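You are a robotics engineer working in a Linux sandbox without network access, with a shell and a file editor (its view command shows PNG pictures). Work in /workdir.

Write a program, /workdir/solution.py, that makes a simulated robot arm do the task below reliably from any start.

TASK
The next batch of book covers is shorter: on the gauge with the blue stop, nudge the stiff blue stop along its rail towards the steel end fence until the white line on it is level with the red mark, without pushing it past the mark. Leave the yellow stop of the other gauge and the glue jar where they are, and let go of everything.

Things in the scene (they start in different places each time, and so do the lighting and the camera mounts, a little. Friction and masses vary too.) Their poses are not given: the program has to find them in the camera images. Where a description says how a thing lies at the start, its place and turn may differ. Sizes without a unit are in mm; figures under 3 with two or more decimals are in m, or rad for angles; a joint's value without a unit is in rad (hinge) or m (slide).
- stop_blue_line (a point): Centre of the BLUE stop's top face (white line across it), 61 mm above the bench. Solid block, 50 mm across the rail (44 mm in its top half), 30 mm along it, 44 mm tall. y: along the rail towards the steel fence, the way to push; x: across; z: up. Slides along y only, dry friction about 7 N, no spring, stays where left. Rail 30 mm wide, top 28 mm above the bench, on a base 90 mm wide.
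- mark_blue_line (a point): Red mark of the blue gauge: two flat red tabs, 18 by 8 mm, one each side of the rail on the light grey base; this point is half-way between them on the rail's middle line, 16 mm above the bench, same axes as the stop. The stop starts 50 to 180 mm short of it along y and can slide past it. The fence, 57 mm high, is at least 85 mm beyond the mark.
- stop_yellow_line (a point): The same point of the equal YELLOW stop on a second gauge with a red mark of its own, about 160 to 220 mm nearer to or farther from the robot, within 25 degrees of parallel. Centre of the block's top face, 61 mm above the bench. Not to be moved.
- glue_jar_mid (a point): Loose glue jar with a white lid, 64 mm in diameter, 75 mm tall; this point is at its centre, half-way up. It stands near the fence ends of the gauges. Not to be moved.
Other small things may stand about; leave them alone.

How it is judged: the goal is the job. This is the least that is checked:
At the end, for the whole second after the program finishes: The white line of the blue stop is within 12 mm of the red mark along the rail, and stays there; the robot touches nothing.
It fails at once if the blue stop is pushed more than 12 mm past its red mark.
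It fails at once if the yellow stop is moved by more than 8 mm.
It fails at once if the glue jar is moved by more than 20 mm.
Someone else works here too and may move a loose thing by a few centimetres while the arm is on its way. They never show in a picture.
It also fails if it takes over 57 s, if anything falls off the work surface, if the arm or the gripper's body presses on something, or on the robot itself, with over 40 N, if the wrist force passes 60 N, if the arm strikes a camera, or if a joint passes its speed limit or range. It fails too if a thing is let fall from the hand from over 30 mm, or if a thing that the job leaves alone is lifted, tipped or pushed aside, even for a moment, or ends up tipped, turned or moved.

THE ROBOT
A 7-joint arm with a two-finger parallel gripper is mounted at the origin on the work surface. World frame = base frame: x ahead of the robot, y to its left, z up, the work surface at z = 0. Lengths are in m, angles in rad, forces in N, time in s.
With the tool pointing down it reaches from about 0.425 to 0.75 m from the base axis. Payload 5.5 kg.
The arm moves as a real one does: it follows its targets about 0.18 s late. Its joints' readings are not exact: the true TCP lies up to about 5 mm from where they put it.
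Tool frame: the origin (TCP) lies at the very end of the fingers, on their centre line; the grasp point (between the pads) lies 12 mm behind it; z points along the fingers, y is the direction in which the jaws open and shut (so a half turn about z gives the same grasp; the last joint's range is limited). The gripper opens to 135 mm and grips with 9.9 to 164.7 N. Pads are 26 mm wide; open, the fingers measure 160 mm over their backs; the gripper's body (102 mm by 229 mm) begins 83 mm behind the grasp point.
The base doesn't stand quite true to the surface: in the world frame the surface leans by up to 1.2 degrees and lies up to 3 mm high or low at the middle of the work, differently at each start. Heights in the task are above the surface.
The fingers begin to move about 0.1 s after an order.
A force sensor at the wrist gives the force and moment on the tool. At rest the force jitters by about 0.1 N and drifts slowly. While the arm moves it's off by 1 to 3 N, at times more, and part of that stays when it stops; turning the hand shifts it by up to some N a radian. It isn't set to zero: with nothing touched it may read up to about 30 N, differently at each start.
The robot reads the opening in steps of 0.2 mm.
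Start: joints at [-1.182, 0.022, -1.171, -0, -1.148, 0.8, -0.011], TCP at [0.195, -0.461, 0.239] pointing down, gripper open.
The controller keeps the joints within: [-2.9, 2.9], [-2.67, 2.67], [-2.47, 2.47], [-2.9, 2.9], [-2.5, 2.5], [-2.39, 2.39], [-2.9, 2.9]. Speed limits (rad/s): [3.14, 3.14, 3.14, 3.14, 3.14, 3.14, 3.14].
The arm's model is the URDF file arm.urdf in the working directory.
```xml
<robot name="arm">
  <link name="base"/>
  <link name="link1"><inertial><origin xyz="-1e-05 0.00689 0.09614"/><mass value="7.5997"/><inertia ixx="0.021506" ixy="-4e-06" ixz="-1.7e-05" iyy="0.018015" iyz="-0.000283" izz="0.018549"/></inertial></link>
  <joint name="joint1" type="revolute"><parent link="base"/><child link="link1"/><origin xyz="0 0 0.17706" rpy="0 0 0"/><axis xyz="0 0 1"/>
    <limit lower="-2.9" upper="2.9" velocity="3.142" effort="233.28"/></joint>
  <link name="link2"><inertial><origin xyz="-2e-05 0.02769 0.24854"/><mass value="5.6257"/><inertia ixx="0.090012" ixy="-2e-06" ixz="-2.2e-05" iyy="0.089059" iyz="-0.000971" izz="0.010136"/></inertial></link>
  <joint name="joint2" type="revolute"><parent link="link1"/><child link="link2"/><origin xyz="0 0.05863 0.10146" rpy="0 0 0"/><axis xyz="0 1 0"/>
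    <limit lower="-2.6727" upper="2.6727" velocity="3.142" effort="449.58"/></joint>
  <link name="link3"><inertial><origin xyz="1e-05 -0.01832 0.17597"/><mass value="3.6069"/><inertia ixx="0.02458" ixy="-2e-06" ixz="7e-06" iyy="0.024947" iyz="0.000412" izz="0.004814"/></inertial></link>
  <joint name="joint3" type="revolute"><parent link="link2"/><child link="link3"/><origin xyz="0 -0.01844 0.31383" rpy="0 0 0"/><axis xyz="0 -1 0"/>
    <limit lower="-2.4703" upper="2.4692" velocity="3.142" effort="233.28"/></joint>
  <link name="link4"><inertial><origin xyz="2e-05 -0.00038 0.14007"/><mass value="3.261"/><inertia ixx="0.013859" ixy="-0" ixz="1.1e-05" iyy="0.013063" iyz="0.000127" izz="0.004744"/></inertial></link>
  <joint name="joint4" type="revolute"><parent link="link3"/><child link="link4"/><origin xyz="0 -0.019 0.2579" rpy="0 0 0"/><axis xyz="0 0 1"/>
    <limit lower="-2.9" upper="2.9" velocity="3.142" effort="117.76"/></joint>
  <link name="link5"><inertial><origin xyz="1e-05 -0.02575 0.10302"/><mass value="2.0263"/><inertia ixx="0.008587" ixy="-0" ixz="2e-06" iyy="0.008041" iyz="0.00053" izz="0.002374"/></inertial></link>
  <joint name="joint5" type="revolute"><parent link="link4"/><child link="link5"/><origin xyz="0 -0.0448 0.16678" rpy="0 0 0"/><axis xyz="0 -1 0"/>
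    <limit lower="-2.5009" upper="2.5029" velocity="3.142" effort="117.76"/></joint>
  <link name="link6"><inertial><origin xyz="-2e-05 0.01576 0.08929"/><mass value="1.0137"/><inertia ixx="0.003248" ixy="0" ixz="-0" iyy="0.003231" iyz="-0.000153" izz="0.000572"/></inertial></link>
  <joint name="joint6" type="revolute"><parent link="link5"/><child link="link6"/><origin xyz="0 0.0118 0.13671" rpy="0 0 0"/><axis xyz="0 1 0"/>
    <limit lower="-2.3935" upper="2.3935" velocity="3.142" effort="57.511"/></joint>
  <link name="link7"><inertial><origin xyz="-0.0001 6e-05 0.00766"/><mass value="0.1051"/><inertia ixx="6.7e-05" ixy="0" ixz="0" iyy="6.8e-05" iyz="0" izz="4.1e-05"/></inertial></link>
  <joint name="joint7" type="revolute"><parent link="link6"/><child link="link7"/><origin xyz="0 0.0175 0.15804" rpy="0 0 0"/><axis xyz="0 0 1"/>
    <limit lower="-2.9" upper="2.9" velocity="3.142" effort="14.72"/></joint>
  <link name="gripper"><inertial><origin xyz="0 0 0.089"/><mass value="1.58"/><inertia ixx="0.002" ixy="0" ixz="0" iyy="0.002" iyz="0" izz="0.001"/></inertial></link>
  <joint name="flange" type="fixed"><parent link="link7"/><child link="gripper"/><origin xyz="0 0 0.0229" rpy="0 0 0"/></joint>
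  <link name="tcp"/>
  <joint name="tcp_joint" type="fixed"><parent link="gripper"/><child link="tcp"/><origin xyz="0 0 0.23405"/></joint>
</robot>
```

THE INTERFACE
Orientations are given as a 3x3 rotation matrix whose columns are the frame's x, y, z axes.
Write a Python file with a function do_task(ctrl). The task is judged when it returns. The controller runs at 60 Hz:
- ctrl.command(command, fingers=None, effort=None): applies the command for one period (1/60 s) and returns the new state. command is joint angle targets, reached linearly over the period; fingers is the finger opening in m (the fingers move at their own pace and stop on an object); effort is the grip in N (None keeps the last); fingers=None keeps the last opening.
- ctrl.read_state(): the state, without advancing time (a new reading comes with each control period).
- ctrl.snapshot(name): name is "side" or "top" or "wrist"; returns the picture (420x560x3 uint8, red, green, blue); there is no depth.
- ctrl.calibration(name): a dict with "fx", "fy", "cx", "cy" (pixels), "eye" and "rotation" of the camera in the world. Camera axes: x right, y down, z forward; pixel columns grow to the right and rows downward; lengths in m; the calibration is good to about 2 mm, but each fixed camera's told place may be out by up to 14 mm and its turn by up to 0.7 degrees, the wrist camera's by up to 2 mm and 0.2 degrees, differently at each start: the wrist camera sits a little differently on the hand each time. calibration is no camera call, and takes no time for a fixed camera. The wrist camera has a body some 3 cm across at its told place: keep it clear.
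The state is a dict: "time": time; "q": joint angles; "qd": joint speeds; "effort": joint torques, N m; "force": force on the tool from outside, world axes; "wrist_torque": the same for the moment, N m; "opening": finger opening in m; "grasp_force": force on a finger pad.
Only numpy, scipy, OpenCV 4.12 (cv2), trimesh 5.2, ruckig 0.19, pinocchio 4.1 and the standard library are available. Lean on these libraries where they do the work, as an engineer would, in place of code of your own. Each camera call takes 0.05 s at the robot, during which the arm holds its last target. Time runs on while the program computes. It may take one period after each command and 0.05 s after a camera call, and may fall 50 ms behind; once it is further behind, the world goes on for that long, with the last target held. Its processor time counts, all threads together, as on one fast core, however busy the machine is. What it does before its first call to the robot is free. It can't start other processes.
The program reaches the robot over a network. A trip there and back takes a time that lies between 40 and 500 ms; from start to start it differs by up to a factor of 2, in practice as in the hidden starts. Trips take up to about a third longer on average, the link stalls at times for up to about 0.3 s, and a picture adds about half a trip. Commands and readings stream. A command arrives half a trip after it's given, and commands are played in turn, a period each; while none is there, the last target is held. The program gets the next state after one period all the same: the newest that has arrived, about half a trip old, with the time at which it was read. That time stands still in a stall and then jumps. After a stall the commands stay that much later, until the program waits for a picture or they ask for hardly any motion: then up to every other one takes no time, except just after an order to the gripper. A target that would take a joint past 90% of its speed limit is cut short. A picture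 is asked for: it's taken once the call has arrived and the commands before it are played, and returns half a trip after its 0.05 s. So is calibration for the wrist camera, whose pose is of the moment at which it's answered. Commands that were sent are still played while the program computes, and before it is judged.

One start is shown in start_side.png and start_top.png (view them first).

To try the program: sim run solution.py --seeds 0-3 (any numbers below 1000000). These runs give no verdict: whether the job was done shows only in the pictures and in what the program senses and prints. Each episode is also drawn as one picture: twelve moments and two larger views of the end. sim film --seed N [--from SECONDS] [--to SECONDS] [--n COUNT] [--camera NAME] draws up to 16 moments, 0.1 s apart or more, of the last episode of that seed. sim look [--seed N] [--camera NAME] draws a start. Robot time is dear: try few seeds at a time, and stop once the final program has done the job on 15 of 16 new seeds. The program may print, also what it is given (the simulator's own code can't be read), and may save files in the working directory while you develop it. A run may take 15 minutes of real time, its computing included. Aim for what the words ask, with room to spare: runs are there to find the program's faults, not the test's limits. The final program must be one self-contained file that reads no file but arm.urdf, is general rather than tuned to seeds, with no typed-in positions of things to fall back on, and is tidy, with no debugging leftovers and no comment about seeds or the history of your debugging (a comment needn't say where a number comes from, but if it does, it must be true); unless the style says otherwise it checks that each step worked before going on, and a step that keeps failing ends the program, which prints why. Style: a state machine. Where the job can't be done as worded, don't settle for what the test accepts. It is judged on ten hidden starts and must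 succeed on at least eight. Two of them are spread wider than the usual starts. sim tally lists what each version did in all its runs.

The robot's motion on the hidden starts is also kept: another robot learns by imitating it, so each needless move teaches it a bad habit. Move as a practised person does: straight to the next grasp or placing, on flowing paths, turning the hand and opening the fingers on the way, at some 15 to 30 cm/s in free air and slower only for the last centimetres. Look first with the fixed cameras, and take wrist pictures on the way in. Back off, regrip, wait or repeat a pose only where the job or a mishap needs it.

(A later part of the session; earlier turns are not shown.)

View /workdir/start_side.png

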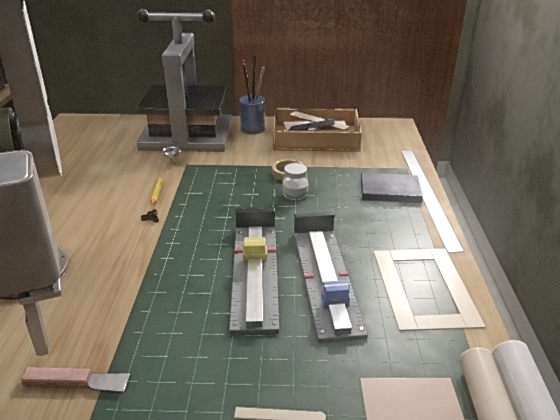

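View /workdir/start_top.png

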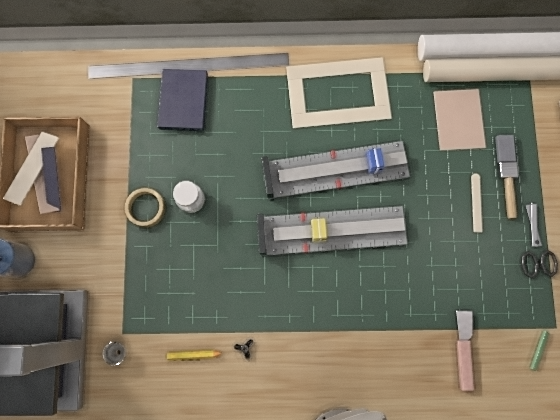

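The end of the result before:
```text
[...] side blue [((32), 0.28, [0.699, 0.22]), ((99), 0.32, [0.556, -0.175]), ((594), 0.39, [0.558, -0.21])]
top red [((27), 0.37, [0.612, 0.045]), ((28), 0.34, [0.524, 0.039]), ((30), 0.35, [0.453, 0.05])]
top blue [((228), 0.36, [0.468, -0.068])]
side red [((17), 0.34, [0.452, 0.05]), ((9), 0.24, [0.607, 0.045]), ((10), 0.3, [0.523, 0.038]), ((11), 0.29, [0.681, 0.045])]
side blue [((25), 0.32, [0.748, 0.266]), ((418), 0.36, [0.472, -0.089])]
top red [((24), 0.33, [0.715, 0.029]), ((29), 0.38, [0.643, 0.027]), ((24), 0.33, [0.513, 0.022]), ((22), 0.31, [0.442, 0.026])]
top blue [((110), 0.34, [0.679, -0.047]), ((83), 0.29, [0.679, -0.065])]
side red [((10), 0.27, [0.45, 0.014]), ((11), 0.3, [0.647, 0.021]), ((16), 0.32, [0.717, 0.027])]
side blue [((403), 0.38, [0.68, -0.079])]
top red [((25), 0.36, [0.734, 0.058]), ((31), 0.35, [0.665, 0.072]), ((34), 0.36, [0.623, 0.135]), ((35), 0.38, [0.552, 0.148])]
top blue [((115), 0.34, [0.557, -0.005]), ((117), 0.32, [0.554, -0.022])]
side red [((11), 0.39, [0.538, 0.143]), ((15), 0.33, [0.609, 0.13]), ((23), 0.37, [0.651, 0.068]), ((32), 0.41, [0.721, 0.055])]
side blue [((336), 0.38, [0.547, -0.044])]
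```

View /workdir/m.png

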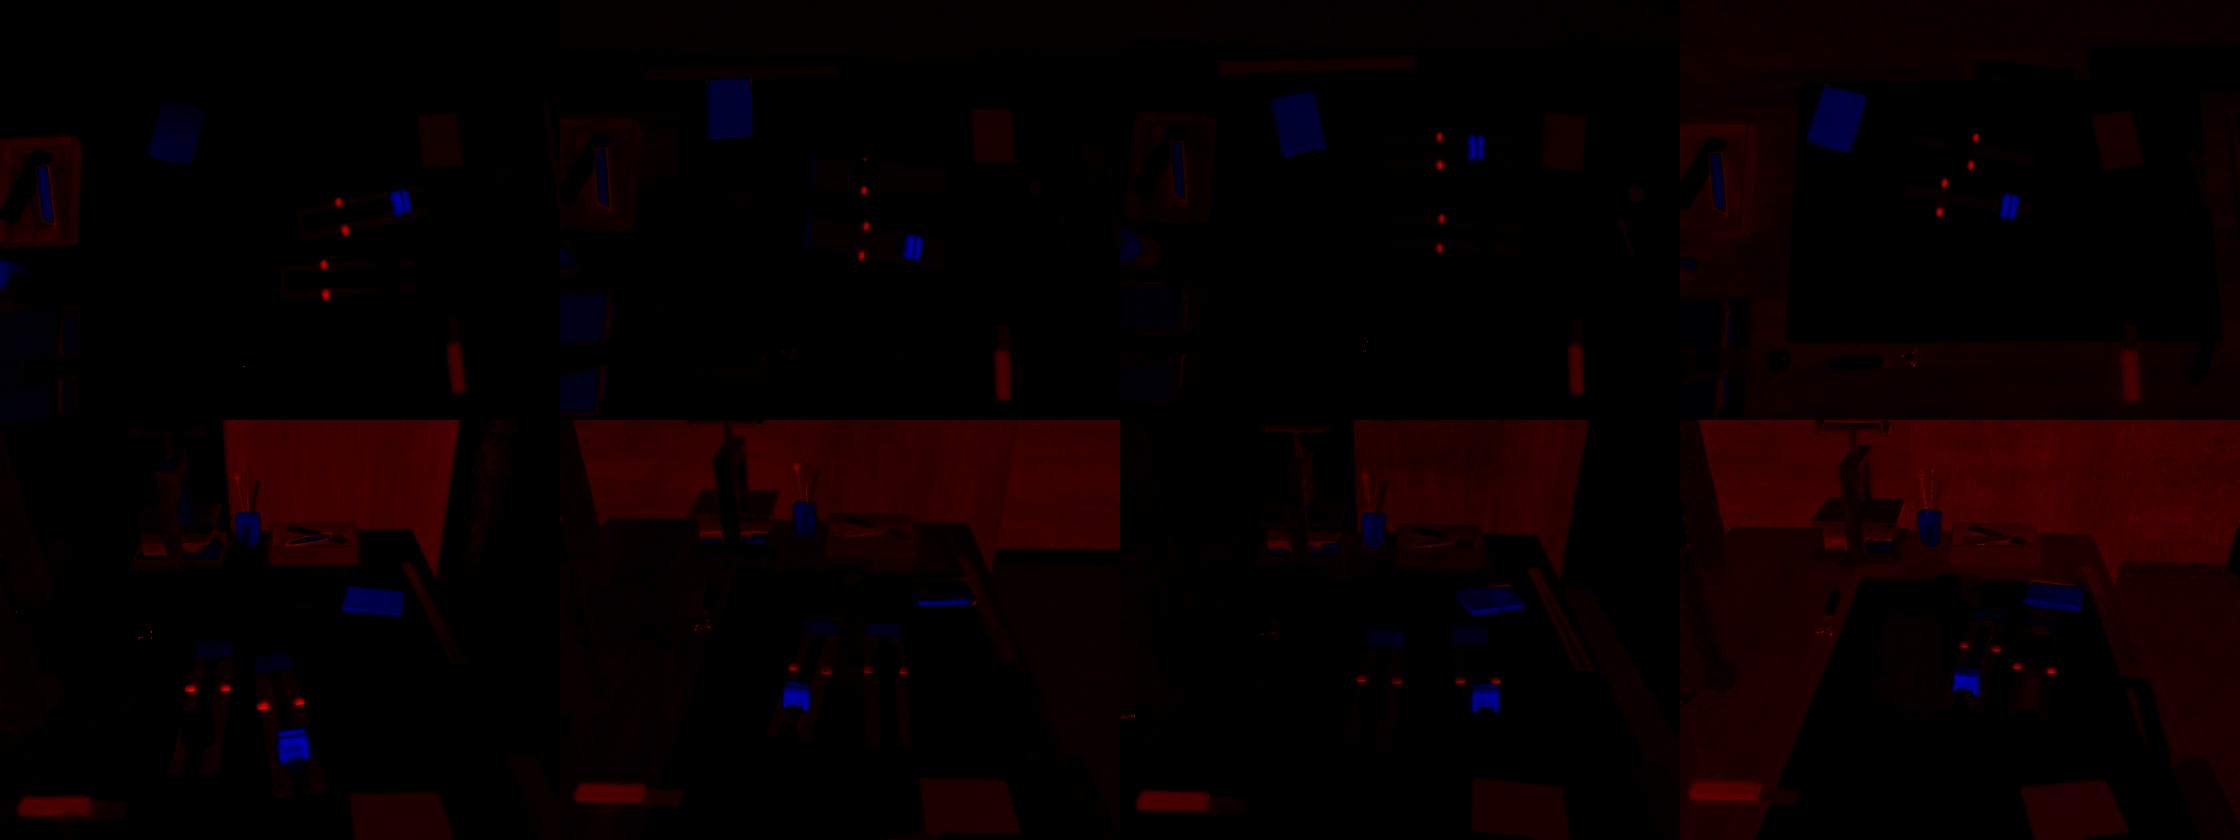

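```bash
cd /workdir; cat > solution.py <<'E'
"""Nudge the blue stop along its rail until its white line is level with the red mark.

The shut fingertips push on the stop's back face. The hand leans back a little, so that the
wrist camera looks straight down on the white line and the red tabs together.

SURVEY -> APPROACH -> SIGHT -> PUSH -> MEASURE <-> NUDGE -> WITHDRAW -> VERIFY -> DONE
"""
import itertools
from dataclasses import dataclass

import cv2
import numpy as np
import pinocchio as pin
import ruckig
from scipy.interpolate import BPoly
from scipy.ndimage import map_coordinates

PERIOD = 1 / 60
UP = np.array([0.0, 0.0, 1.0])

# The gauge (m); heights are above the bench.
STOP_TOP = 0.061
STOP_MID = 0.045
STOP_LENGTH = 0.030
STOP_TOP_WIDTH = 0.044
MARK_HEIGHT = 0.016
TAB_SPACING = 0.072

# The hand (m, rad, N).
LEAN = np.radians(17.0)
FINGER_GAP = 0.004
FINGER_HALF_WIDTH = 0.013
PUSH_HEIGHT = 0.043
CLEAR_HEIGHT = 0.12
TOUCH_DISTANCE = STOP_LENGTH / 2 + FINGER_HALF_WIDTH * np.cos(LEAN)  # TCP behind the line
RUN_UP = 0.060  # the hand comes down this far behind the line
FORCE_LIMIT = 25.0

# Speeds (m/s).
FREE_SPEED = 0.28
DESCENT_SPEED = 0.20
TOUCH_SPEED = 0.05
PUSH_SPEED = 0.10
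NUDGE_SPEED = 0.03

# How far the line is short of the mark (m).
PAUSE_SHORT = 0.009  # where the long push ends, for a close look
AIM_SHORT = 0.0005
LEVEL = 0.003  # either way, this counts as level

MAX_TRIES = 3
TIME_LIMIT = 48.0


class Failed(Exception):
    """The job cannot be finished; the message says why."""


class Blocked(Exception):
    """The hand met more force than the stop's friction explains."""


def unit(v):
    return v / np.linalg.norm(v)


def flat(v):
    return np.array([v[0], v[1], 0.0])


# ---------------------------------------------------------------- vision

@dataclass
class Gauge:
    line: np.ndarray  # centre of the stop's white line
    mark: np.ndarray  # half-way between the red tabs
    along: np.ndarray  # level unit vector towards the fence
    bench: float  # height of the bench under the gauge

    @property
    def gap(self):
        return float((self.mark - self.line) @ self.along)

    def behind(self, distance, height):
        """The point over the rail this far behind the white line and above the bench."""
        return flat(self.line) - distance * self.along + (self.bench + height) * UP


class View:
    """A picture, its colour maps and the camera that took it."""

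    def __init__(self, image, calibration):
        self.eye = np.asarray(calibration["eye"])
        self.rotation = np.asarray(calibration["rotation"])
        self.focal = np.array([calibration["fx"], calibration["fy"]])
        self.centre = np.array([calibration["cx"], calibration["cy"]])
        r, g, b = cv2.split(image.astype(np.float32))
        self.red = (r - g - np.abs(g - b)) / (r + 20)
        self.green = (g - r) / (g + 20)
        self.blue = (b - np.maximum(r, g)) / (b + 20)
        self.white = (r + g) / 2

    def to_world(self, pixels, height):
        xy = (np.asarray(pixels) - self.centre) / self.focal
        rays = np.concatenate([xy, np.ones_like(xy[..., :1])], axis=-1) @ self.rotation.T
        return self.eye + rays * (height - self.eye[2]) / rays[..., 2:]

    def sample(self, channel, points):
        local = (points - self.eye) @ self.rotation
        pixels = local[..., :2] / local[..., 2:] * self.focal + self.centre
        return map_coordinates(channel, [pixels[..., 1], pixels[..., 0]], order=1, mode="nearest")

    def blobs(self, colour, level, height, sizes, bridge=0):
        """Centres, at this height, of the whole colour patches whose width lies within sizes."""
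        mask = (colour > level).astype(np.uint8)
        if bridge:
            mask = cv2.morphologyEx(mask, cv2.MORPH_CLOSE, np.ones((bridge, bridge), np.uint8))
        count, labels, stats, _ = cv2.connectedComponentsWithStats(mask)
        rows, columns = mask.shape
        found = []
        for label in range(1, count):
            x, y, w, h, area = stats[label]
            if area < 6 or x == 0 or y == 0 or x + w == columns or y + h == rows:
                continue
            v, u = np.nonzero(labels[y:y + h, x:x + w] == label)
            pixels = np.column_stack([u + x, v + y])
            strength = colour[v + y, u + x]
            if strength.max() < 1.25 * level:
                continue
            point = self.to_world(np.average(pixels, axis=0, weights=strength.clip(level / 2)), height)
            depth = (point - self.eye) @ self.rotation[:, 2]
            width = max(cv2.minAreaRect(pixels.astype(np.float32))[1]) + 1
            if sizes[0] < width * depth / self.focal[0] < sizes[1]:
                found.append(point)
        return found

    def stops(self, bench):
        return self.blobs(self.blue, 0.18, bench + STOP_MID, (0.035, 0.085), bridge=7)

    def tab_pairs(self, bench):
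        tabs = self.blobs(self.red, 0.17, bench + MARK_HEIGHT, (0.007, 0.030))
        return [(a, b) for a, b in itertools.combinations(tabs, 2)
                if abs(np.linalg.norm(a - b) - TAB_SPACING) < 0.010]


def survey(view):
    """The blue gauge, roughly, from a fixed camera: a blue block facing a pair of red tabs."""
    candidates = []
    for stop, (a, b) in itertools.product(view.stops(0.0), view.tab_pairs(0.0)):
        mark = (a + b) / 2
        gap = np.linalg.norm(flat(mark - stop))
        along = unit(flat(mark - stop))
        skew = abs(along @ unit(a - b))
        if not 0.03 < gap < 0.22 or skew > 0.25:
            continue
        # One tab of each gauge can pass for a pair, but then the mat shows between them.
        strip = a + np.linspace(0, 1, 15)[:, None, None] * (b - a) \
            + np.linspace(-0.02, 0.04, 13)[:, None] * along
        mat = np.mean(view.sample(view.green, strip) > 0.08)
        if mat < 0.2:
            candidates.append((skew + 2 * mat, Gauge(stop, mark, along, 0.0)))
    return min(candidates, key=lambda c: c[0])[1] if candidates else None


def white_line(view, stop, along, bench):
    """Centre of the white line on the top face of the stop that is near this point."""
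    across = np.cross(along, UP)
    centre = flat(stop) + (bench + STOP_TOP) * UP
    step = 0.00025
    offsets = np.arange(-0.040, 0.040 + step / 2, step)
    grid = centre + offsets[:, None, None] * along + offsets[::2, None] * across
    blue = view.sample(view.blue, grid) > 0.15
    middle = np.abs(offsets[::2]) < 0.012
    # The line is a bright ridge with blue on both sides.
    bright = cv2.GaussianBlur(view.sample(view.white, grid[:, middle]).mean(axis=1), (1, 0), 0, sigmaY=2).ravel()
    is_blue = blue[:, middle].mean(axis=1) > 0.5
    side = round(0.007 / step)
    ridge = bright - np.maximum(np.roll(bright, side), np.roll(bright, -side))
    ridge *= np.roll(is_blue, side) & np.roll(is_blue, -side) & (np.abs(offsets) < 0.025)
    peak = int(np.argmax(ridge))
    if ridge[peak] < 15:
        return None
    near = slice(peak - side // 2, peak + side // 2 + 1)
    forward = np.average(offsets[near], weights=(ridge[near] - ridge[peak] / 2).clip(0))
    top_face = np.nonzero(blue[[peak - side, peak + side]])[1]
    return centre + forward * along + offsets[::2][top_face].mean() * across


def sight(view, expected, reach, level_bench):
    """The blue gauge, closely, from the wrist camera; it must lie within reach of expected.

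    With level_bench, the bench's height is taken from how far apart the tabs appear.
    """
    def nearest(things, centre_of, point):
        distances = [np.linalg.norm(flat(centre_of(thing) - point)) for thing in things]
        return things[np.argmin(distances)] if things and min(distances) < reach else None

    bench = expected.bench
    stop = nearest(view.stops(bench), lambda s: s, expected.line)
    if stop is None:
        return None
    pairs = [(a, b) for a, b in view.tab_pairs(bench)
             if abs(unit(a - b) @ expected.along) < 0.2 and abs(unit(a - b) @ (stop - (a + b) / 2)) < 0.02]
    pair = nearest(pairs, lambda p: (p[0] + p[1]) / 2, expected.mark)
    if pair is None:
        return None
    mark = (pair[0] + pair[1]) / 2
    if level_bench:
        scale = TAB_SPACING / np.linalg.norm(pair[0] - pair[1])
        mark = view.eye + scale * (mark - view.eye)
        bench = mark[2] - MARK_HEIGHT
    along = unit(np.cross(UP, pair[0] - pair[1]))
    along *= np.sign(along @ expected.along)
    line = white_line(view, stop, along, bench)
    if line is None:
        return None
    if (mark - line) @ along > TAB_SPACING:
        along = unit(flat(mark - line))
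    return Gauge(line, mark, along, bench)


# ---------------------------------------------------------------- motion

@dataclass
class Leg:
    """A Bezier curve that starts where the last leg ended."""
    points: list
    speed: float
    end_speed: float = 0.0


def timed_path(start, legs):
    """TCP positions, one a period, along the legs with bounded acceleration and jerk."""
    positions, speed, clock = [], 0.0, PERIOD
    for leg in legs:
        curve = BPoly(np.array([start, *leg.points])[:, None], [0, 1])
        knots = np.linspace(0, 1, 200)
        arc = np.append(0, np.linalg.norm(np.diff(curve(knots), axis=0), axis=1).cumsum())
        request = ruckig.InputParameter(1)
        request.current_position, request.current_velocity = [0.0], [speed]
        request.target_position, request.target_velocity = [arc[-1]], [leg.end_speed]
        request.max_velocity, request.max_acceleration, request.max_jerk = [leg.speed], [0.8], [6.0]
        profile = ruckig.Trajectory(1)
        ruckig.Ruckig(1).calculate(request, profile)
        times = np.arange(clock, profile.duration, PERIOD)
        positions.extend(curve(np.interp([profile.at_time(t)[0][0] for t in times], arc, knots)))
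        clock += len(times) * PERIOD - profile.duration
        start, speed = leg.points[-1], leg.end_speed
    return positions + [start]


def pushing_rotation(along):
    """The hand's turn for pushing: camera ahead, fingertips leading."""
    z = np.sin(LEAN) * along - np.cos(LEAN) * UP
    x = np.cos(LEAN) * along + np.sin(LEAN) * UP
    return np.column_stack([x, np.cross(z, x), z])


class Arm:
    def __init__(self, ctrl):
        self.ctrl = ctrl
        self.model = pin.buildModelFromUrdf("arm.urdf")
        self.data = self.model.createData()
        self.tcp = self.model.getFrameId("tcp")
        self.state = ctrl.read_state()
        self.q = np.array(self.state["q"])
        self.rest_posture = self.q.copy()
        self.free_force = np.array(self.state["force"])
        self.lens = ctrl.calibration("wrist")
        camera = pin.SE3(np.asarray(self.lens["rotation"]), np.asarray(self.lens["eye"]))
        self.mount = self.pose(self.q).actInv(camera)

    def pose(self, q):
        pin.framesForwardKinematics(self.model, self.data, np.asarray(q))
        return self.data.oMf[self.tcp].copy()

    @property
    def position(self):
        return self.pose(self.q).translation.copy()

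    def solve(self, q, position, rotation, drift):
        """Joint angles near q for this TCP pose; the spare joint drifts towards the rest posture."""
        for _ in range(8):
            pose = self.pose(q)
            error = np.append(position - pose.translation, pin.log3(rotation @ pose.rotation.T))
            if np.abs(error).max() < 1e-5:
                break
            jacobian = pin.computeFrameJacobian(self.model, self.data, q, self.tcp, pin.LOCAL_WORLD_ALIGNED)
            pull, drift = drift * (self.rest_posture - q), 0.0
            damped = jacobian @ jacobian.T + 1e-5 * np.eye(6)
            q = q + pull + jacobian.T @ np.linalg.solve(damped, error - jacobian @ pull)
        in_range = np.all(np.abs(q) < self.model.upperPositionLimit - 0.05)
        if np.abs(error).max() > 1e-3 or not in_range:
            raise Failed(f"the hand cannot reach {np.round(position, 3)}")
        return q

    def move(self, legs, rotation=None, guarded=True):
        """Follow the legs, turning the hand on the way and shutting the fingers."""
        start = self.pose(self.q)
        turn = np.zeros(3) if rotation is None else pin.log3(rotation @ start.rotation.T)
        path = timed_path(start.translation.copy(), legs)
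        steps = np.linalg.norm(np.diff([start.translation, *path], axis=0), axis=1)
        turned = np.minimum(steps.cumsum() / np.linalg.norm(legs[0].points[-1] - start.translation), 1.0)
        for position, step, share in zip(path, steps, turned):
            eased = share ** 2 * (3 - 2 * share)
            self.send(self.solve(self.q, position, pin.exp3(eased * turn) @ start.rotation, 2 * step))
            if guarded and np.linalg.norm(self.force) > FORCE_LIMIT:
                raise Blocked

    def send(self, q):
        self.q = q
        self.state = self.ctrl.command(q, fingers=FINGER_GAP, effort=20.0)

    @property
    def force(self):
        return self.state["force"] - self.free_force

    def look(self):
        """A wrist picture, once the arm has caught up with its target."""
        for _ in range(12):
            self.send(self.q)
        image = self.ctrl.snapshot("wrist")
        self.state = self.ctrl.read_state()
        camera = self.pose(self.state["q"]) * self.mount
        return View(image, {**self.lens, "eye": camera.translation.copy(), "rotation": camera.rotation.copy()})


# ---------------------------------------------------------------- the job

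class Job:
    """Each state is a method that does its step, checks it and names the next state."""

    def __init__(self, ctrl):
        self.ctrl = ctrl
        self.arm = Arm(ctrl)
        self.gauge = None
        self.setbacks = {}

    def run(self):
        state = self.survey
        while state is not None:
            if self.arm.state["time"] > TIME_LIMIT:
                raise Failed("out of time")
            try:
                state = state()
            except Blocked:
                state = self.give_way

    def retry(self, why, state):
        self.setbacks[why] = self.setbacks.get(why, 0) + 1
        if self.setbacks[why] >= MAX_TRIES:
            raise Failed(why)
        print(f"{why}; trying again")
        return state

    def survey(self):
        for name in ("top", "side"):
            self.gauge = survey(View(self.ctrl.snapshot(name), self.ctrl.calibration(name)))
            if self.gauge:
                return self.approach
        return self.retry("the fixed cameras do not show the blue gauge", self.survey)

    def approach(self):
        """Go over the back of the stop, just high enough to have the mark in the picture too."""
        height = max(CLEAR_HEIGHT, 1.7 * self.gauge.gap - 0.095)
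        goal = self.gauge.behind(RUN_UP, height)
        self.arm.move([Leg([goal], FREE_SPEED)], pushing_rotation(self.gauge.along))
        return self.sight

    def sight(self):
        seen = sight(self.arm.look(), self.gauge, reach=0.08, level_bench=True)
        if seen is None:
            return self.retry("the wrist camera does not show the stop and its mark", self.sight)
        self.gauge = seen
        self.arm.free_force = np.array(self.arm.state["force"])
        return self.push

    def push(self):
        """Sweep down behind the stop and on along the rail, to a little short of the mark."""
        gauge = self.gauge
        travel = max(gauge.gap - PAUSE_SHORT, 0.0)
        corner = gauge.behind(RUN_UP, PUSH_HEIGHT)
        self.arm.move([
            Leg([corner + 0.03 * UP, corner, gauge.behind(TOUCH_DISTANCE + 0.008, PUSH_HEIGHT)],
                DESCENT_SPEED, TOUCH_SPEED),
            Leg([gauge.behind(TOUCH_DISTANCE - travel, PUSH_HEIGHT)], PUSH_SPEED),
        ], pushing_rotation(gauge.along))
        gauge.line = gauge.line + travel * gauge.along
        return self.measure

    def measure(self):
        seen = sight(self.arm.look(), self.gauge, reach=0.03, level_bench=False)
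        if seen is None:
            return self.retry("the stop is not seen at the fingertips", self.measure)
        seen.along = self.gauge.along
        self.gauge = seen
        return self.nudge

    def nudge(self):
        travel = self.gauge.gap - AIM_SHORT
        if travel > 0:
            self.arm.move([Leg([self.arm.position + travel * self.gauge.along], NUDGE_SPEED)])
            self.gauge.line = self.gauge.line + travel * self.gauge.along
        return self.withdraw

    def withdraw(self):
        back = self.arm.position - 0.02 * self.gauge.along
        above = flat(back) + (self.gauge.bench + CLEAR_HEIGHT) * UP
        self.arm.move([Leg([back, above], DESCENT_SPEED)], guarded=False)
        return self.verify

    def verify(self):
        seen = sight(self.arm.look(), self.gauge, reach=0.03, level_bench=False)
        if seen is None:
            return self.retry("the result cannot be seen", self.verify)
        print(f"the white line is {1000 * seen.gap:.1f} mm short of the mark")
        return None

    def give_way(self):
        raise Failed("blocked")


def do_task(ctrl):
    try:
        Job(ctrl).run()
    except Failed as why:
        print(f"stopped: {why}")
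E
cat > devtail.py <<'E'

# ---- development logging
import pickle, time as _t
_do=do_task; _sight=sight; _survey=survey; LOG={'snap':[],'st':[],'sight':[]}
def _g(g): return None if g is None else dict(line=g.line.round(4).tolist(),mark=g.mark.round(4).tolist(),ang=round(float(np.degrees(np.arctan2(g.along[1],g.along[0]))),1),bench=round(float(g.bench),4),gap=round(g.gap*1000,1))
def sight(view,expected,*a,**k):
    g=_sight(view,expected,*a,**k); print(round(LOG['st'][-1][0]['time'],2),'sight',_g(g))
    LOG['sight'].append((LOG['snap'][-1][1],view.eye,view.rotation,dict(expected.__dict__),a,k)); return g
def survey(view):
    g=_survey(view); print('survey',_g(g)); return g
class _C:
    def __init__(s,c): s.c=c
    def command(s,q,**k):
        st=s.c.command(q,**k); LOG['st'].append((st,np.array(q))); return st
    def read_state(s): return s.c.read_state()
    def calibration(s,n):
        c=s.c.calibration(n); LOG['c'+n]=c; return c
    def snapshot(s,n):
        i=s.c.snapshot(n); LOG['snap'].append((n,i,s.c.read_state(),len(LOG['st']))); return i
def do_task(ctrl):
    try: _do(_C(ctrl))
    finally:
        f=f'data/r{_t.time_ns()}.pkl'; print(f); pickle.dump(LOG,open(f,'wb'))
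E
cat > t2.py <<'E'
import numpy as np,pickle,glob,time
from solution import *
np.set_printoptions(precision=3,suppress=True)
for p in sorted(glob.glob('data/p*.pkl')):
    D=pickle.load(open(p,'rb'))
    for n in('top','side'):
        t=time.time();g=survey(View(D[n],D['c'+n])); print(n,g,g and g.gap,time.time()-t)
class C:
    def read_state(s): return D['s']
    def calibration(s,n): return D['c'+n]
    def command(s,q,**k): s.q.append(q); return D['s']
import itertools
for x,y,a in itertools.product((.38,.55,.76),(-.25,.05),(60,90,120)):
    c=C();c.q=[];j=Job(c); al=np.array([np.cos(np.radians(a)),np.sin(np.radians(a)),0]); l=np.array([x,y,.061])
    j.gauge=Gauge(l,l+.18*al,al,0.)
    try: j.approach();j.push();j.nudge();j.withdraw()
    except Failed as e: print(e)
    Q=np.array(c.q); print(x,y,a,len(Q)/60,Q[-60],abs(np.diff(Q,axis=0)).max()*60,abs(np.diff(Q,2,axis=0)).max()*3600)
E
python3 t2.py
```

```text
top Gauge(line=array([ 0.544, -0.156,  0.045]), mark=array([ 0.521, -0.021,  0.016]), along=array([-0.166,  0.986,  0.   ]), bench=0.0) 0.1368660559331676 0.4779658317565918
side Gauge(line=array([ 0.558, -0.194,  0.045]), mark=array([ 0.536, -0.057,  0.016]), along=array([-0.158,  0.987,  0.   ]), bench=0.0) 0.13900037901100457 0.07028508186340332
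top Gauge(line=array([ 0.47 , -0.069,  0.045]), mark=array([0.488, 0.045, 0.016]), along=array([0.162, 0.987, 0.   ]), bench=0.0) 0.11472500322962881 0.027898550033569336
side Gauge(line=array([ 0.471, -0.077,  0.045]), mark=array([0.488, 0.044, 0.016]), along=array([0.138, 0.99 , 0.   ]), bench=0.0) 0.12234976834592251 0.017287015914916992
top Gauge(line=array([ 0.681, -0.056,  0.045]), mark=array([0.68 , 0.028, 0.016]), along=array([-0.023,  1.   ,  0.   ]), bench=0.0) 0.08444689639890048 0.026360750198364258
side Gauge(line=array([ 0.683, -0.066,  0.045]), mark=array([0.682, 0.025, 0.016]), along=array([-0.007,  1.   ,  0.   ]), bench=0.0) 0.09090420623722521 0.02050638198852539
top Gauge(line=array([ 0.558, -0.014,  0.045]), mark=array([0.587, 0.141, 0.016]), along=array([0.188, 0.982, 0.   ]), bench=0.0) 0.1580413706501956 0.02421736717224121
side Gauge(line=array([ 0.546, -0.03 ,  0.045]), mark=array([0.573, 0.138, 0.016]), along=array([0.16 , 0.987, 0.   ]), bench=0.0) 0.1699119354256732 0.023107290267944336
0.38 -0.25 60 5.716666666666667 [-0.613 -0.077 -1.709  0.296 -1.117  0.421  1.467] 1.9406547203735558 6.99809839620017
0.38 -0.25 90 5.783333333333333 [-0.612 -0.094 -1.716  0.243 -1.192  0.498  0.967] 1.07366404957421 3.579470788831385
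0.38 -0.25 120 5.883333333333334 [-0.605 -0.106 -1.72   0.129 -1.243  0.552  0.454] 0.5837942924672512 2.46283463585657
0.38 0.05 60 6.65 [ 0.097 -0.258 -1.869  0.246 -1.116  0.246  2.16 ] 1.1708082459835722 3.153598588582174
0.38 0.05 90 6.666666666666667 [ 0.091 -0.276 -1.878  0.296 -1.193  0.322  1.648] 0.8107467547610914 2.16713698175095
0.38 0.05 120 6.733333333333333 [ 0.09  -0.295 -1.885  0.27  -1.271  0.404  1.149] 0.5146338913719428 2.153928891345558
0.55 -0.25 60 6.216666666666667 [-0.443  0.34  -1.283  0.297 -0.915  0.582  1.632] 1.3858881420105162 3.8998257596328108
0.55 -0.25 90 6.3 [-0.445  0.314 -1.304  0.268 -0.979  0.672  1.131] 0.8193257721834757 2.387038960965554
0.55 -0.25 120 6.416666666666667 [-0.442  0.289 -1.328  0.17  -1.009  0.759  0.618] 0.7994231795688189 2.92326676388055
0.55 0.05 60 6.933333333333334 [ 0.073  0.222 -1.42   0.251 -0.916  0.421  2.129] 1.1217855982990566 2.6196184221343484
0.55 0.05 90 6.983333333333333 [ 0.069  0.201 -1.435  0.297 -0.988  0.5    1.618] 0.7726971826358642 2.020841929433015
0.55 0.05 120 7.066666666666666 [ 0.068  0.179 -1.45   0.266 -1.058  0.585  1.117] 0.5487846345504921 2.0790090680803175
0.76 -0.25 60 6.916666666666667 [-0.316  0.968 -0.506  0.29  -0.522  1.081  1.798] 1.008532451723827 3.2592519142276455
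the hand cannot reach [ 0.674 -0.333  0.215]
0.76 -0.25 90 2.0 [-0.845  0.316 -0.895  0.057 -1.024  0.983  0.471] 6.223450614784067 147.7057122173789
the hand cannot reach [ 0.634 -0.343  0.218]
0.76 -0.25 120 1.85 [-0.875  0.237 -0.975  0.014 -1.06   0.928  0.277] 7.977460178258352 208.0478793776842
0.76 0.05 60 7.45 [ 0.063  0.856 -0.648  0.247 -0.619  0.855  2.154] 0.9541005418147885 2.4489630615317726
0.76 0.05 90 7.516666666666667 [ 0.062  0.805 -0.714  0.296 -0.65   0.952  1.646] 0.7511302792342844 2.8632754247267966
the hand cannot reach [ 0.74  -0.041  0.213]
0.76 0.05 120 2.683333333333333 [-0.489  0.354 -0.866  0.105 -1.028  1.032  0.656] 6.866140045299585 171.89337798489808
```

```bash
cd /workdir; cat solution.py devtail.py > dev.py; sim run dev.py --seeds 0-1; ls pics
```

```text
seed 0: ran (9.48 s)
  peaks (forces smoothed over 0.04 s; joint_speed as a share of its limit): {'wrist_N': 12.63, 'joint_speed': 0.28}
  printed:
    survey {'line': [0.5577, -0.0142, 0.045], 'mark': [0.5874, 0.1411, 0.016], 'ang': 79.2, 'bench': 0.0, 'gap': 158.1}
    2.83 sight {'line': [0.5527, -0.0189, 0.0644], 'mark': [0.5797, 0.1338, 0.0194], 'ang': 80.0, 'bench': 0.0034, 'gap': 155.0}
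    5.98 sight {'line': [0.5764, 0.1192, 0.0644], 'mark': [0.5796, 0.1362, 0.0194], 'ang': 80.2, 'bench': 0.0034, 'gap': 17.3}
    7.92 sight {'line': [0.579, 0.1352, 0.0644], 'mark': [0.5796, 0.1355, 0.0194], 'ang': 80.1, 'bench': 0.0034, 'gap': 0.5}
    the white line is 0.5 mm short of the mark
    data/r1799216610482878306.pkl
seed 1: ran (8.72 s)
  peaks (forces smoothed over 0.04 s; joint_speed as a share of its limit): {'wrist_N': 9.61, 'joint_speed': 0.21}
  printed:
    survey {'line': [0.544, -0.1563, 0.045], 'mark': [0.5213, -0.0214, 0.016], 'ang': 99.5, 'bench': 0.0, 'gap': 136.8}
    2.5 sight {'line': [0.5534, -0.1821, 0.0581], 'mark': [0.5313, -0.0463, 0.0131], 'ang': 99.2, 'bench': -0.0029, 'gap': 137.6}
    5.3 sight {'line': [0.5345, -0.0628, 0.0581], 'mark': [0.5315, -0.0461, 0.0131], 'ang': 99.3, 'bench': -0.0029, 'gap': 17.0}
    7.2 sight {'line': [0.5321, -0.0472, 0.0581], 'mark': [0.5322, -0.0467, 0.0131], 'ang': 99.3, 'bench': -0.0029, 'gap': 0.5}
    the white line is 0.5 mm short of the mark
    data/r1799216608873906606.pkl
seed 0 drawn, picture: /workdir/pics/film_6_0.png
seed 1 drawn, picture: /workdir/pics/film_6_1.png
2 run
film_6_0.png
film_6_1.png
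look_1.png
look_2.png
look_3.png
look_4.png
look_5.png
look_6.png
look_7.png
```

```bash
cd /workdir; cat > show.py <<'E'
import pickle,sys,cv2,numpy as np
rows=[]
for f in sys.argv[1:]:
    L=pickle.load(open(f,'rb')); w=[s[1] for s in L['snap'] if s[0]=='wrist'][:3]
    w+= [0*L['snap'][0][1]]*(3-len(w)); rows.append(np.hstack(w))
cv2.imwrite('m.png',np.vstack(rows)[...,::-1])
E
python3 show.py data/r*.pkl
cat > tr.py <<'E'
import pickle,sys,numpy as np,pinocchio as pin
np.set_printoptions(precision=1,suppress=True,linewidth=200)
m=pin.buildModelFromUrdf('arm.urdf'); d=m.createData(); f=m.getFrameId('tcp')
def P(q): pin.framesForwardKinematics(m,d,q); return d.oMf[f].translation.copy()*1000
L=pickle.load(open(sys.argv[1],'rb')); sn={s[3]:s for s in L['snap']}
f0=L['snap'][1][2]['force']
for i,(s,q) in enumerate(L['st']):
    if i%6==0 and i>100 or i+1 in sn: print(i,round(s['time'],2),P(q),P(s['q']),s['force']-f0,s['opening'])
    if i+1 in sn: s=sn[i+1][2]; print('   SNAP',round(s['time'],2),P(s['q']),abs(s['qd']).max())
E
python3 tr.py data/r1799216610482878306.pkl
```

View /workdir/m.png

View /workdir/pics/film_6_0.png

```text
102 1.98 [ 470.2 -156.9  187.6] [ 412.3 -219.2  197.3] [-0.4 -0.3 -0. ] 0.004056
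108 2.08 [ 488.9 -136.3  184.2] [ 430.2 -198.2  194. ] [-0.6 -0.1  0. ] 0.004056
114 2.18 [ 507.6 -115.8  180.8] [ 447.5 -176.8  190.7] [-1.4  0.4 -0.5] 0.004056
120 2.28 [524.7 -97.  177.7] [ 464.5 -155.5  187.5] [-0.   1.1  0.5] 0.004056
126 2.38 [537.1 -83.3 175.4] [ 483.4 -135.3  184.1] [-0.8 -0.6 -0.7] 0.004056
132 2.48 [544.2 -75.5 174.1] [ 501.6 -115.5  180.8] [-0.4  0.1 -0.3] 0.004056
138 2.58 [546.3 -73.2 173.8] [517.5 -98.1 178. ] [0.3 0.8 0. ] 0.004056
144 2.68 [546.4 -73.1 173.7] [529.1 -85.2 175.8] [-0.   1.  -0.7] 0.004056
150 2.78 [546.4 -73.1 173.7] [537.8 -77.8 174.7] [ 1.4  0.9 -1.1] 0.004056
153 2.83 [546.4 -73.1 173.7] [540.6 -75.9 174.4] [0.6 0.9 0. ] 0.004056
   SNAP 3.05 [544.9 -73.6 173.8] 0.014952596499741636
156 3.1 [546.4 -73.1 173.6] [545.3 -73.5 173.7] [0.1 0.5 0. ] 0.004056
162 3.2 [546.3 -73.3 170.4] [545.8 -73.4 173.7] [-0.2 -0.1 -0. ] 0.004056
168 3.3 [545.8 -73.8 159.7] [546.  -73.3 173.7] [-0.2  0.1 -0.1] 0.004056
174 3.4 [545.1 -74.6 142.1] [546.9 -73.6 173.6] [-0.7  0.1  0.1] 0.004056
180 3.5 [544.4 -75.3 122.2] [549.2 -74.3 171. ] [0.7 0.3 1.4] 0.004056
186 3.6 [543.8 -75.7 102.2] [548.8 -73.5 159.3] [-0.7  0.2  0.4] 0.004056
192 3.7 [543.4 -75.1  82.2] [547.8 -72.3 141.7] [-0.3 -0.2  0.5] 0.004056
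198 3.8 [543.5 -72.3  62.7] [547.5 -71.4 122.7] [ 0.2 -0.2  0.6] 0.004056
204 3.9 [544.7 -64.5  49.4] [547.4 -70.8 103.3] [ 0.1 -0.4 -0.8] 0.004056
210 4.0 [546.  -56.7  46.5] [547.  -70.8  83.5] [-1.2  0.  -0.4] 0.004056
216 4.09 [547.  -51.5  46.4] [546.9 -68.2  66.7] [-0.  -0.8 -0.8] 0.004056
222 4.19 [548.3 -44.   46.4] [546.6 -62.4  54.4] [ 0.  -0.6 -1.1] 0.004056
228 4.3 [550.  -34.2  46.4] [546.9 -55.8  48.7] [-0.1 -0.  -0.1] 0.004056
234 4.4 [551.8 -24.3  46.4] [547.3 -49.7  46. ] [-0.8 -0.   0.2] 0.004056
240 4.5 [553.5 -14.5  46.4] [548.  -42.2  43.9] [-2.4 -8.3  7. ] 0.004056
246 4.6 [555.3  -4.6  46.4] [549.5 -34.3  43.6] [-2.3 -7.8  8.3] 0.004056
252 4.7 [557.    5.2  46.4] [551.2 -25.2  43.5] [-2.7 -8.6  8.6] 0.004056
258 4.8 [558.7  15.1  46.4] [552.9 -15.9  43.4] [-2.4 -8.4  8. ] 0.004056
264 4.9 [560.5  24.9  46.4] [554.6  -6.5  43.3] [-1.6 -8.6  8.6] 0.004056
270 4.99 [562.2  34.8  46.4] [556.2   2.2  43.2] [-1.1 -8.5  8.7] 0.004056
276 5.1 [564.   44.6  46.4] [558.1  12.5  43.2] [-2.3 -8.3  7.8] 0.004056
282 5.19 [565.7  54.5  46.4] [559.7  21.3  43.1] [-1.9 -9.3  8.3] 0.004056
288 5.3 [567.4  64.3  46.4] [561.6  31.7  43. ] [-1.  -8.6  8.1] 0.004056
294 5.39 [569.2  74.2  46.4] [563.2  40.6  43.1] [-1.8 -7.9  8.8] 0.004056
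300 5.5 [570.9  84.   46.4] [565.1  51.1  43.2] [-1.7 -8.9  9.1] 0.004056
306 5.6 [572.6  93.2  46.4] [566.9  60.9  43.3] [-0.5 -8.7  8.4] 0.004056
312 5.69 [573.3  97.5  46.4] [568.5  69.8  43.5] [ 1.1 -8.8  7. ] 0.004056
318 5.8 [573.4  97.9  46.4] [570.3  80.3  43.7] [ 3.1 -8.7  2.8] 0.004056
324 5.9 [573.4  97.9  46.4] [571.7  88.   43.9] [ 4.4 -8.5  0.1] 0.004056
329 5.98 [573.4  97.9  46.4] [572.2  91.6  44. ] [ 5.2 -7.7 -0.9] 0.004056
   SNAP 6.2 [572.6  93.8  44.1] 0.004256807422942632
330 6.22 [573.4  97.9  46.4] [572.6  93.8  44.1] [ 5.2 -8.  -1.8] 0.004056
336 6.32 [573.6  99.3  46.4] [572.6  93.9  44.1] [ 5.4 -8.  -2. ] 0.004056
342 6.42 [574.2 102.2  46.4] [572.6  93.9  44.1] [ 5.3 -7.8 -2.1] 0.004056
348 6.52 [574.7 105.1  46.4] [572.7  94.4  44.1] [ 5.1 -8.7 -2.2] 0.004056
354 6.62 [575.2 108.1  46.4] [572.7  96.2  43.7] [ 4.5 -8.1  4.3] 0.004056
360 6.72 [575.7 111.1  46.4] [573.   98.8  43.7] [ 5.4 -8.7  2.5] 0.004056
366 6.81 [576.2 113.8  46.4] [573.5 101.4  43.8] [ 5.  -8.9  2.1] 0.004056
372 6.92 [576.3 114.4  46.4] [574.1 104.7  43.8] [ 4.  -8.4  3.7] 0.004056
378 7.02 [576.  112.8  46.5] [574.6 107.6  43.8] [ 4.3 -8.1  3.6] 0.004056
384 7.12 [574.9 106.2  50.6] [575.  109.6  43.8] [ 4.5 -7.6  3.7] 0.004056
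390 7.21 [573.7  99.8  64.8] [575.1 110.   43.9] [ 4.4 -7.4  3.4] 0.004056
396 7.32 [573.1  96.4  84.1] [575.1 109.4  43.9] [-0.8  1.2 -0.8] 0.004056
402 7.42 [572.9  95.1 103.2] [575.4 104.8  48.6] [-0.4  0.4 -1.9] 0.004056
408 7.52 [572.8  94.7 116.9] [573.   99.8  63. ] [-0.5 -0.4 -1.1] 0.004056
414 7.62 [572.8  94.7 122.7] [573.5  97.1  83. ] [-0.3 -0.  -0.2] 0.004056
420 7.72 [572.8  94.7 123.4] [573.8  95.6 101.8] [-0.1  0.5  0.8] 0.004056
426 7.81 [572.8  94.7 123.4] [573.8  94.9 113.8] [0.2 0.3 0.9] 0.004056
432 7.92 [572.8  94.7 123.4] [573.4  94.6 120.5] [-0.3  1.   1. ] 0.004056
   SNAP 8.13 [572.8  94.6 122.8] 0.005483822709944569
```

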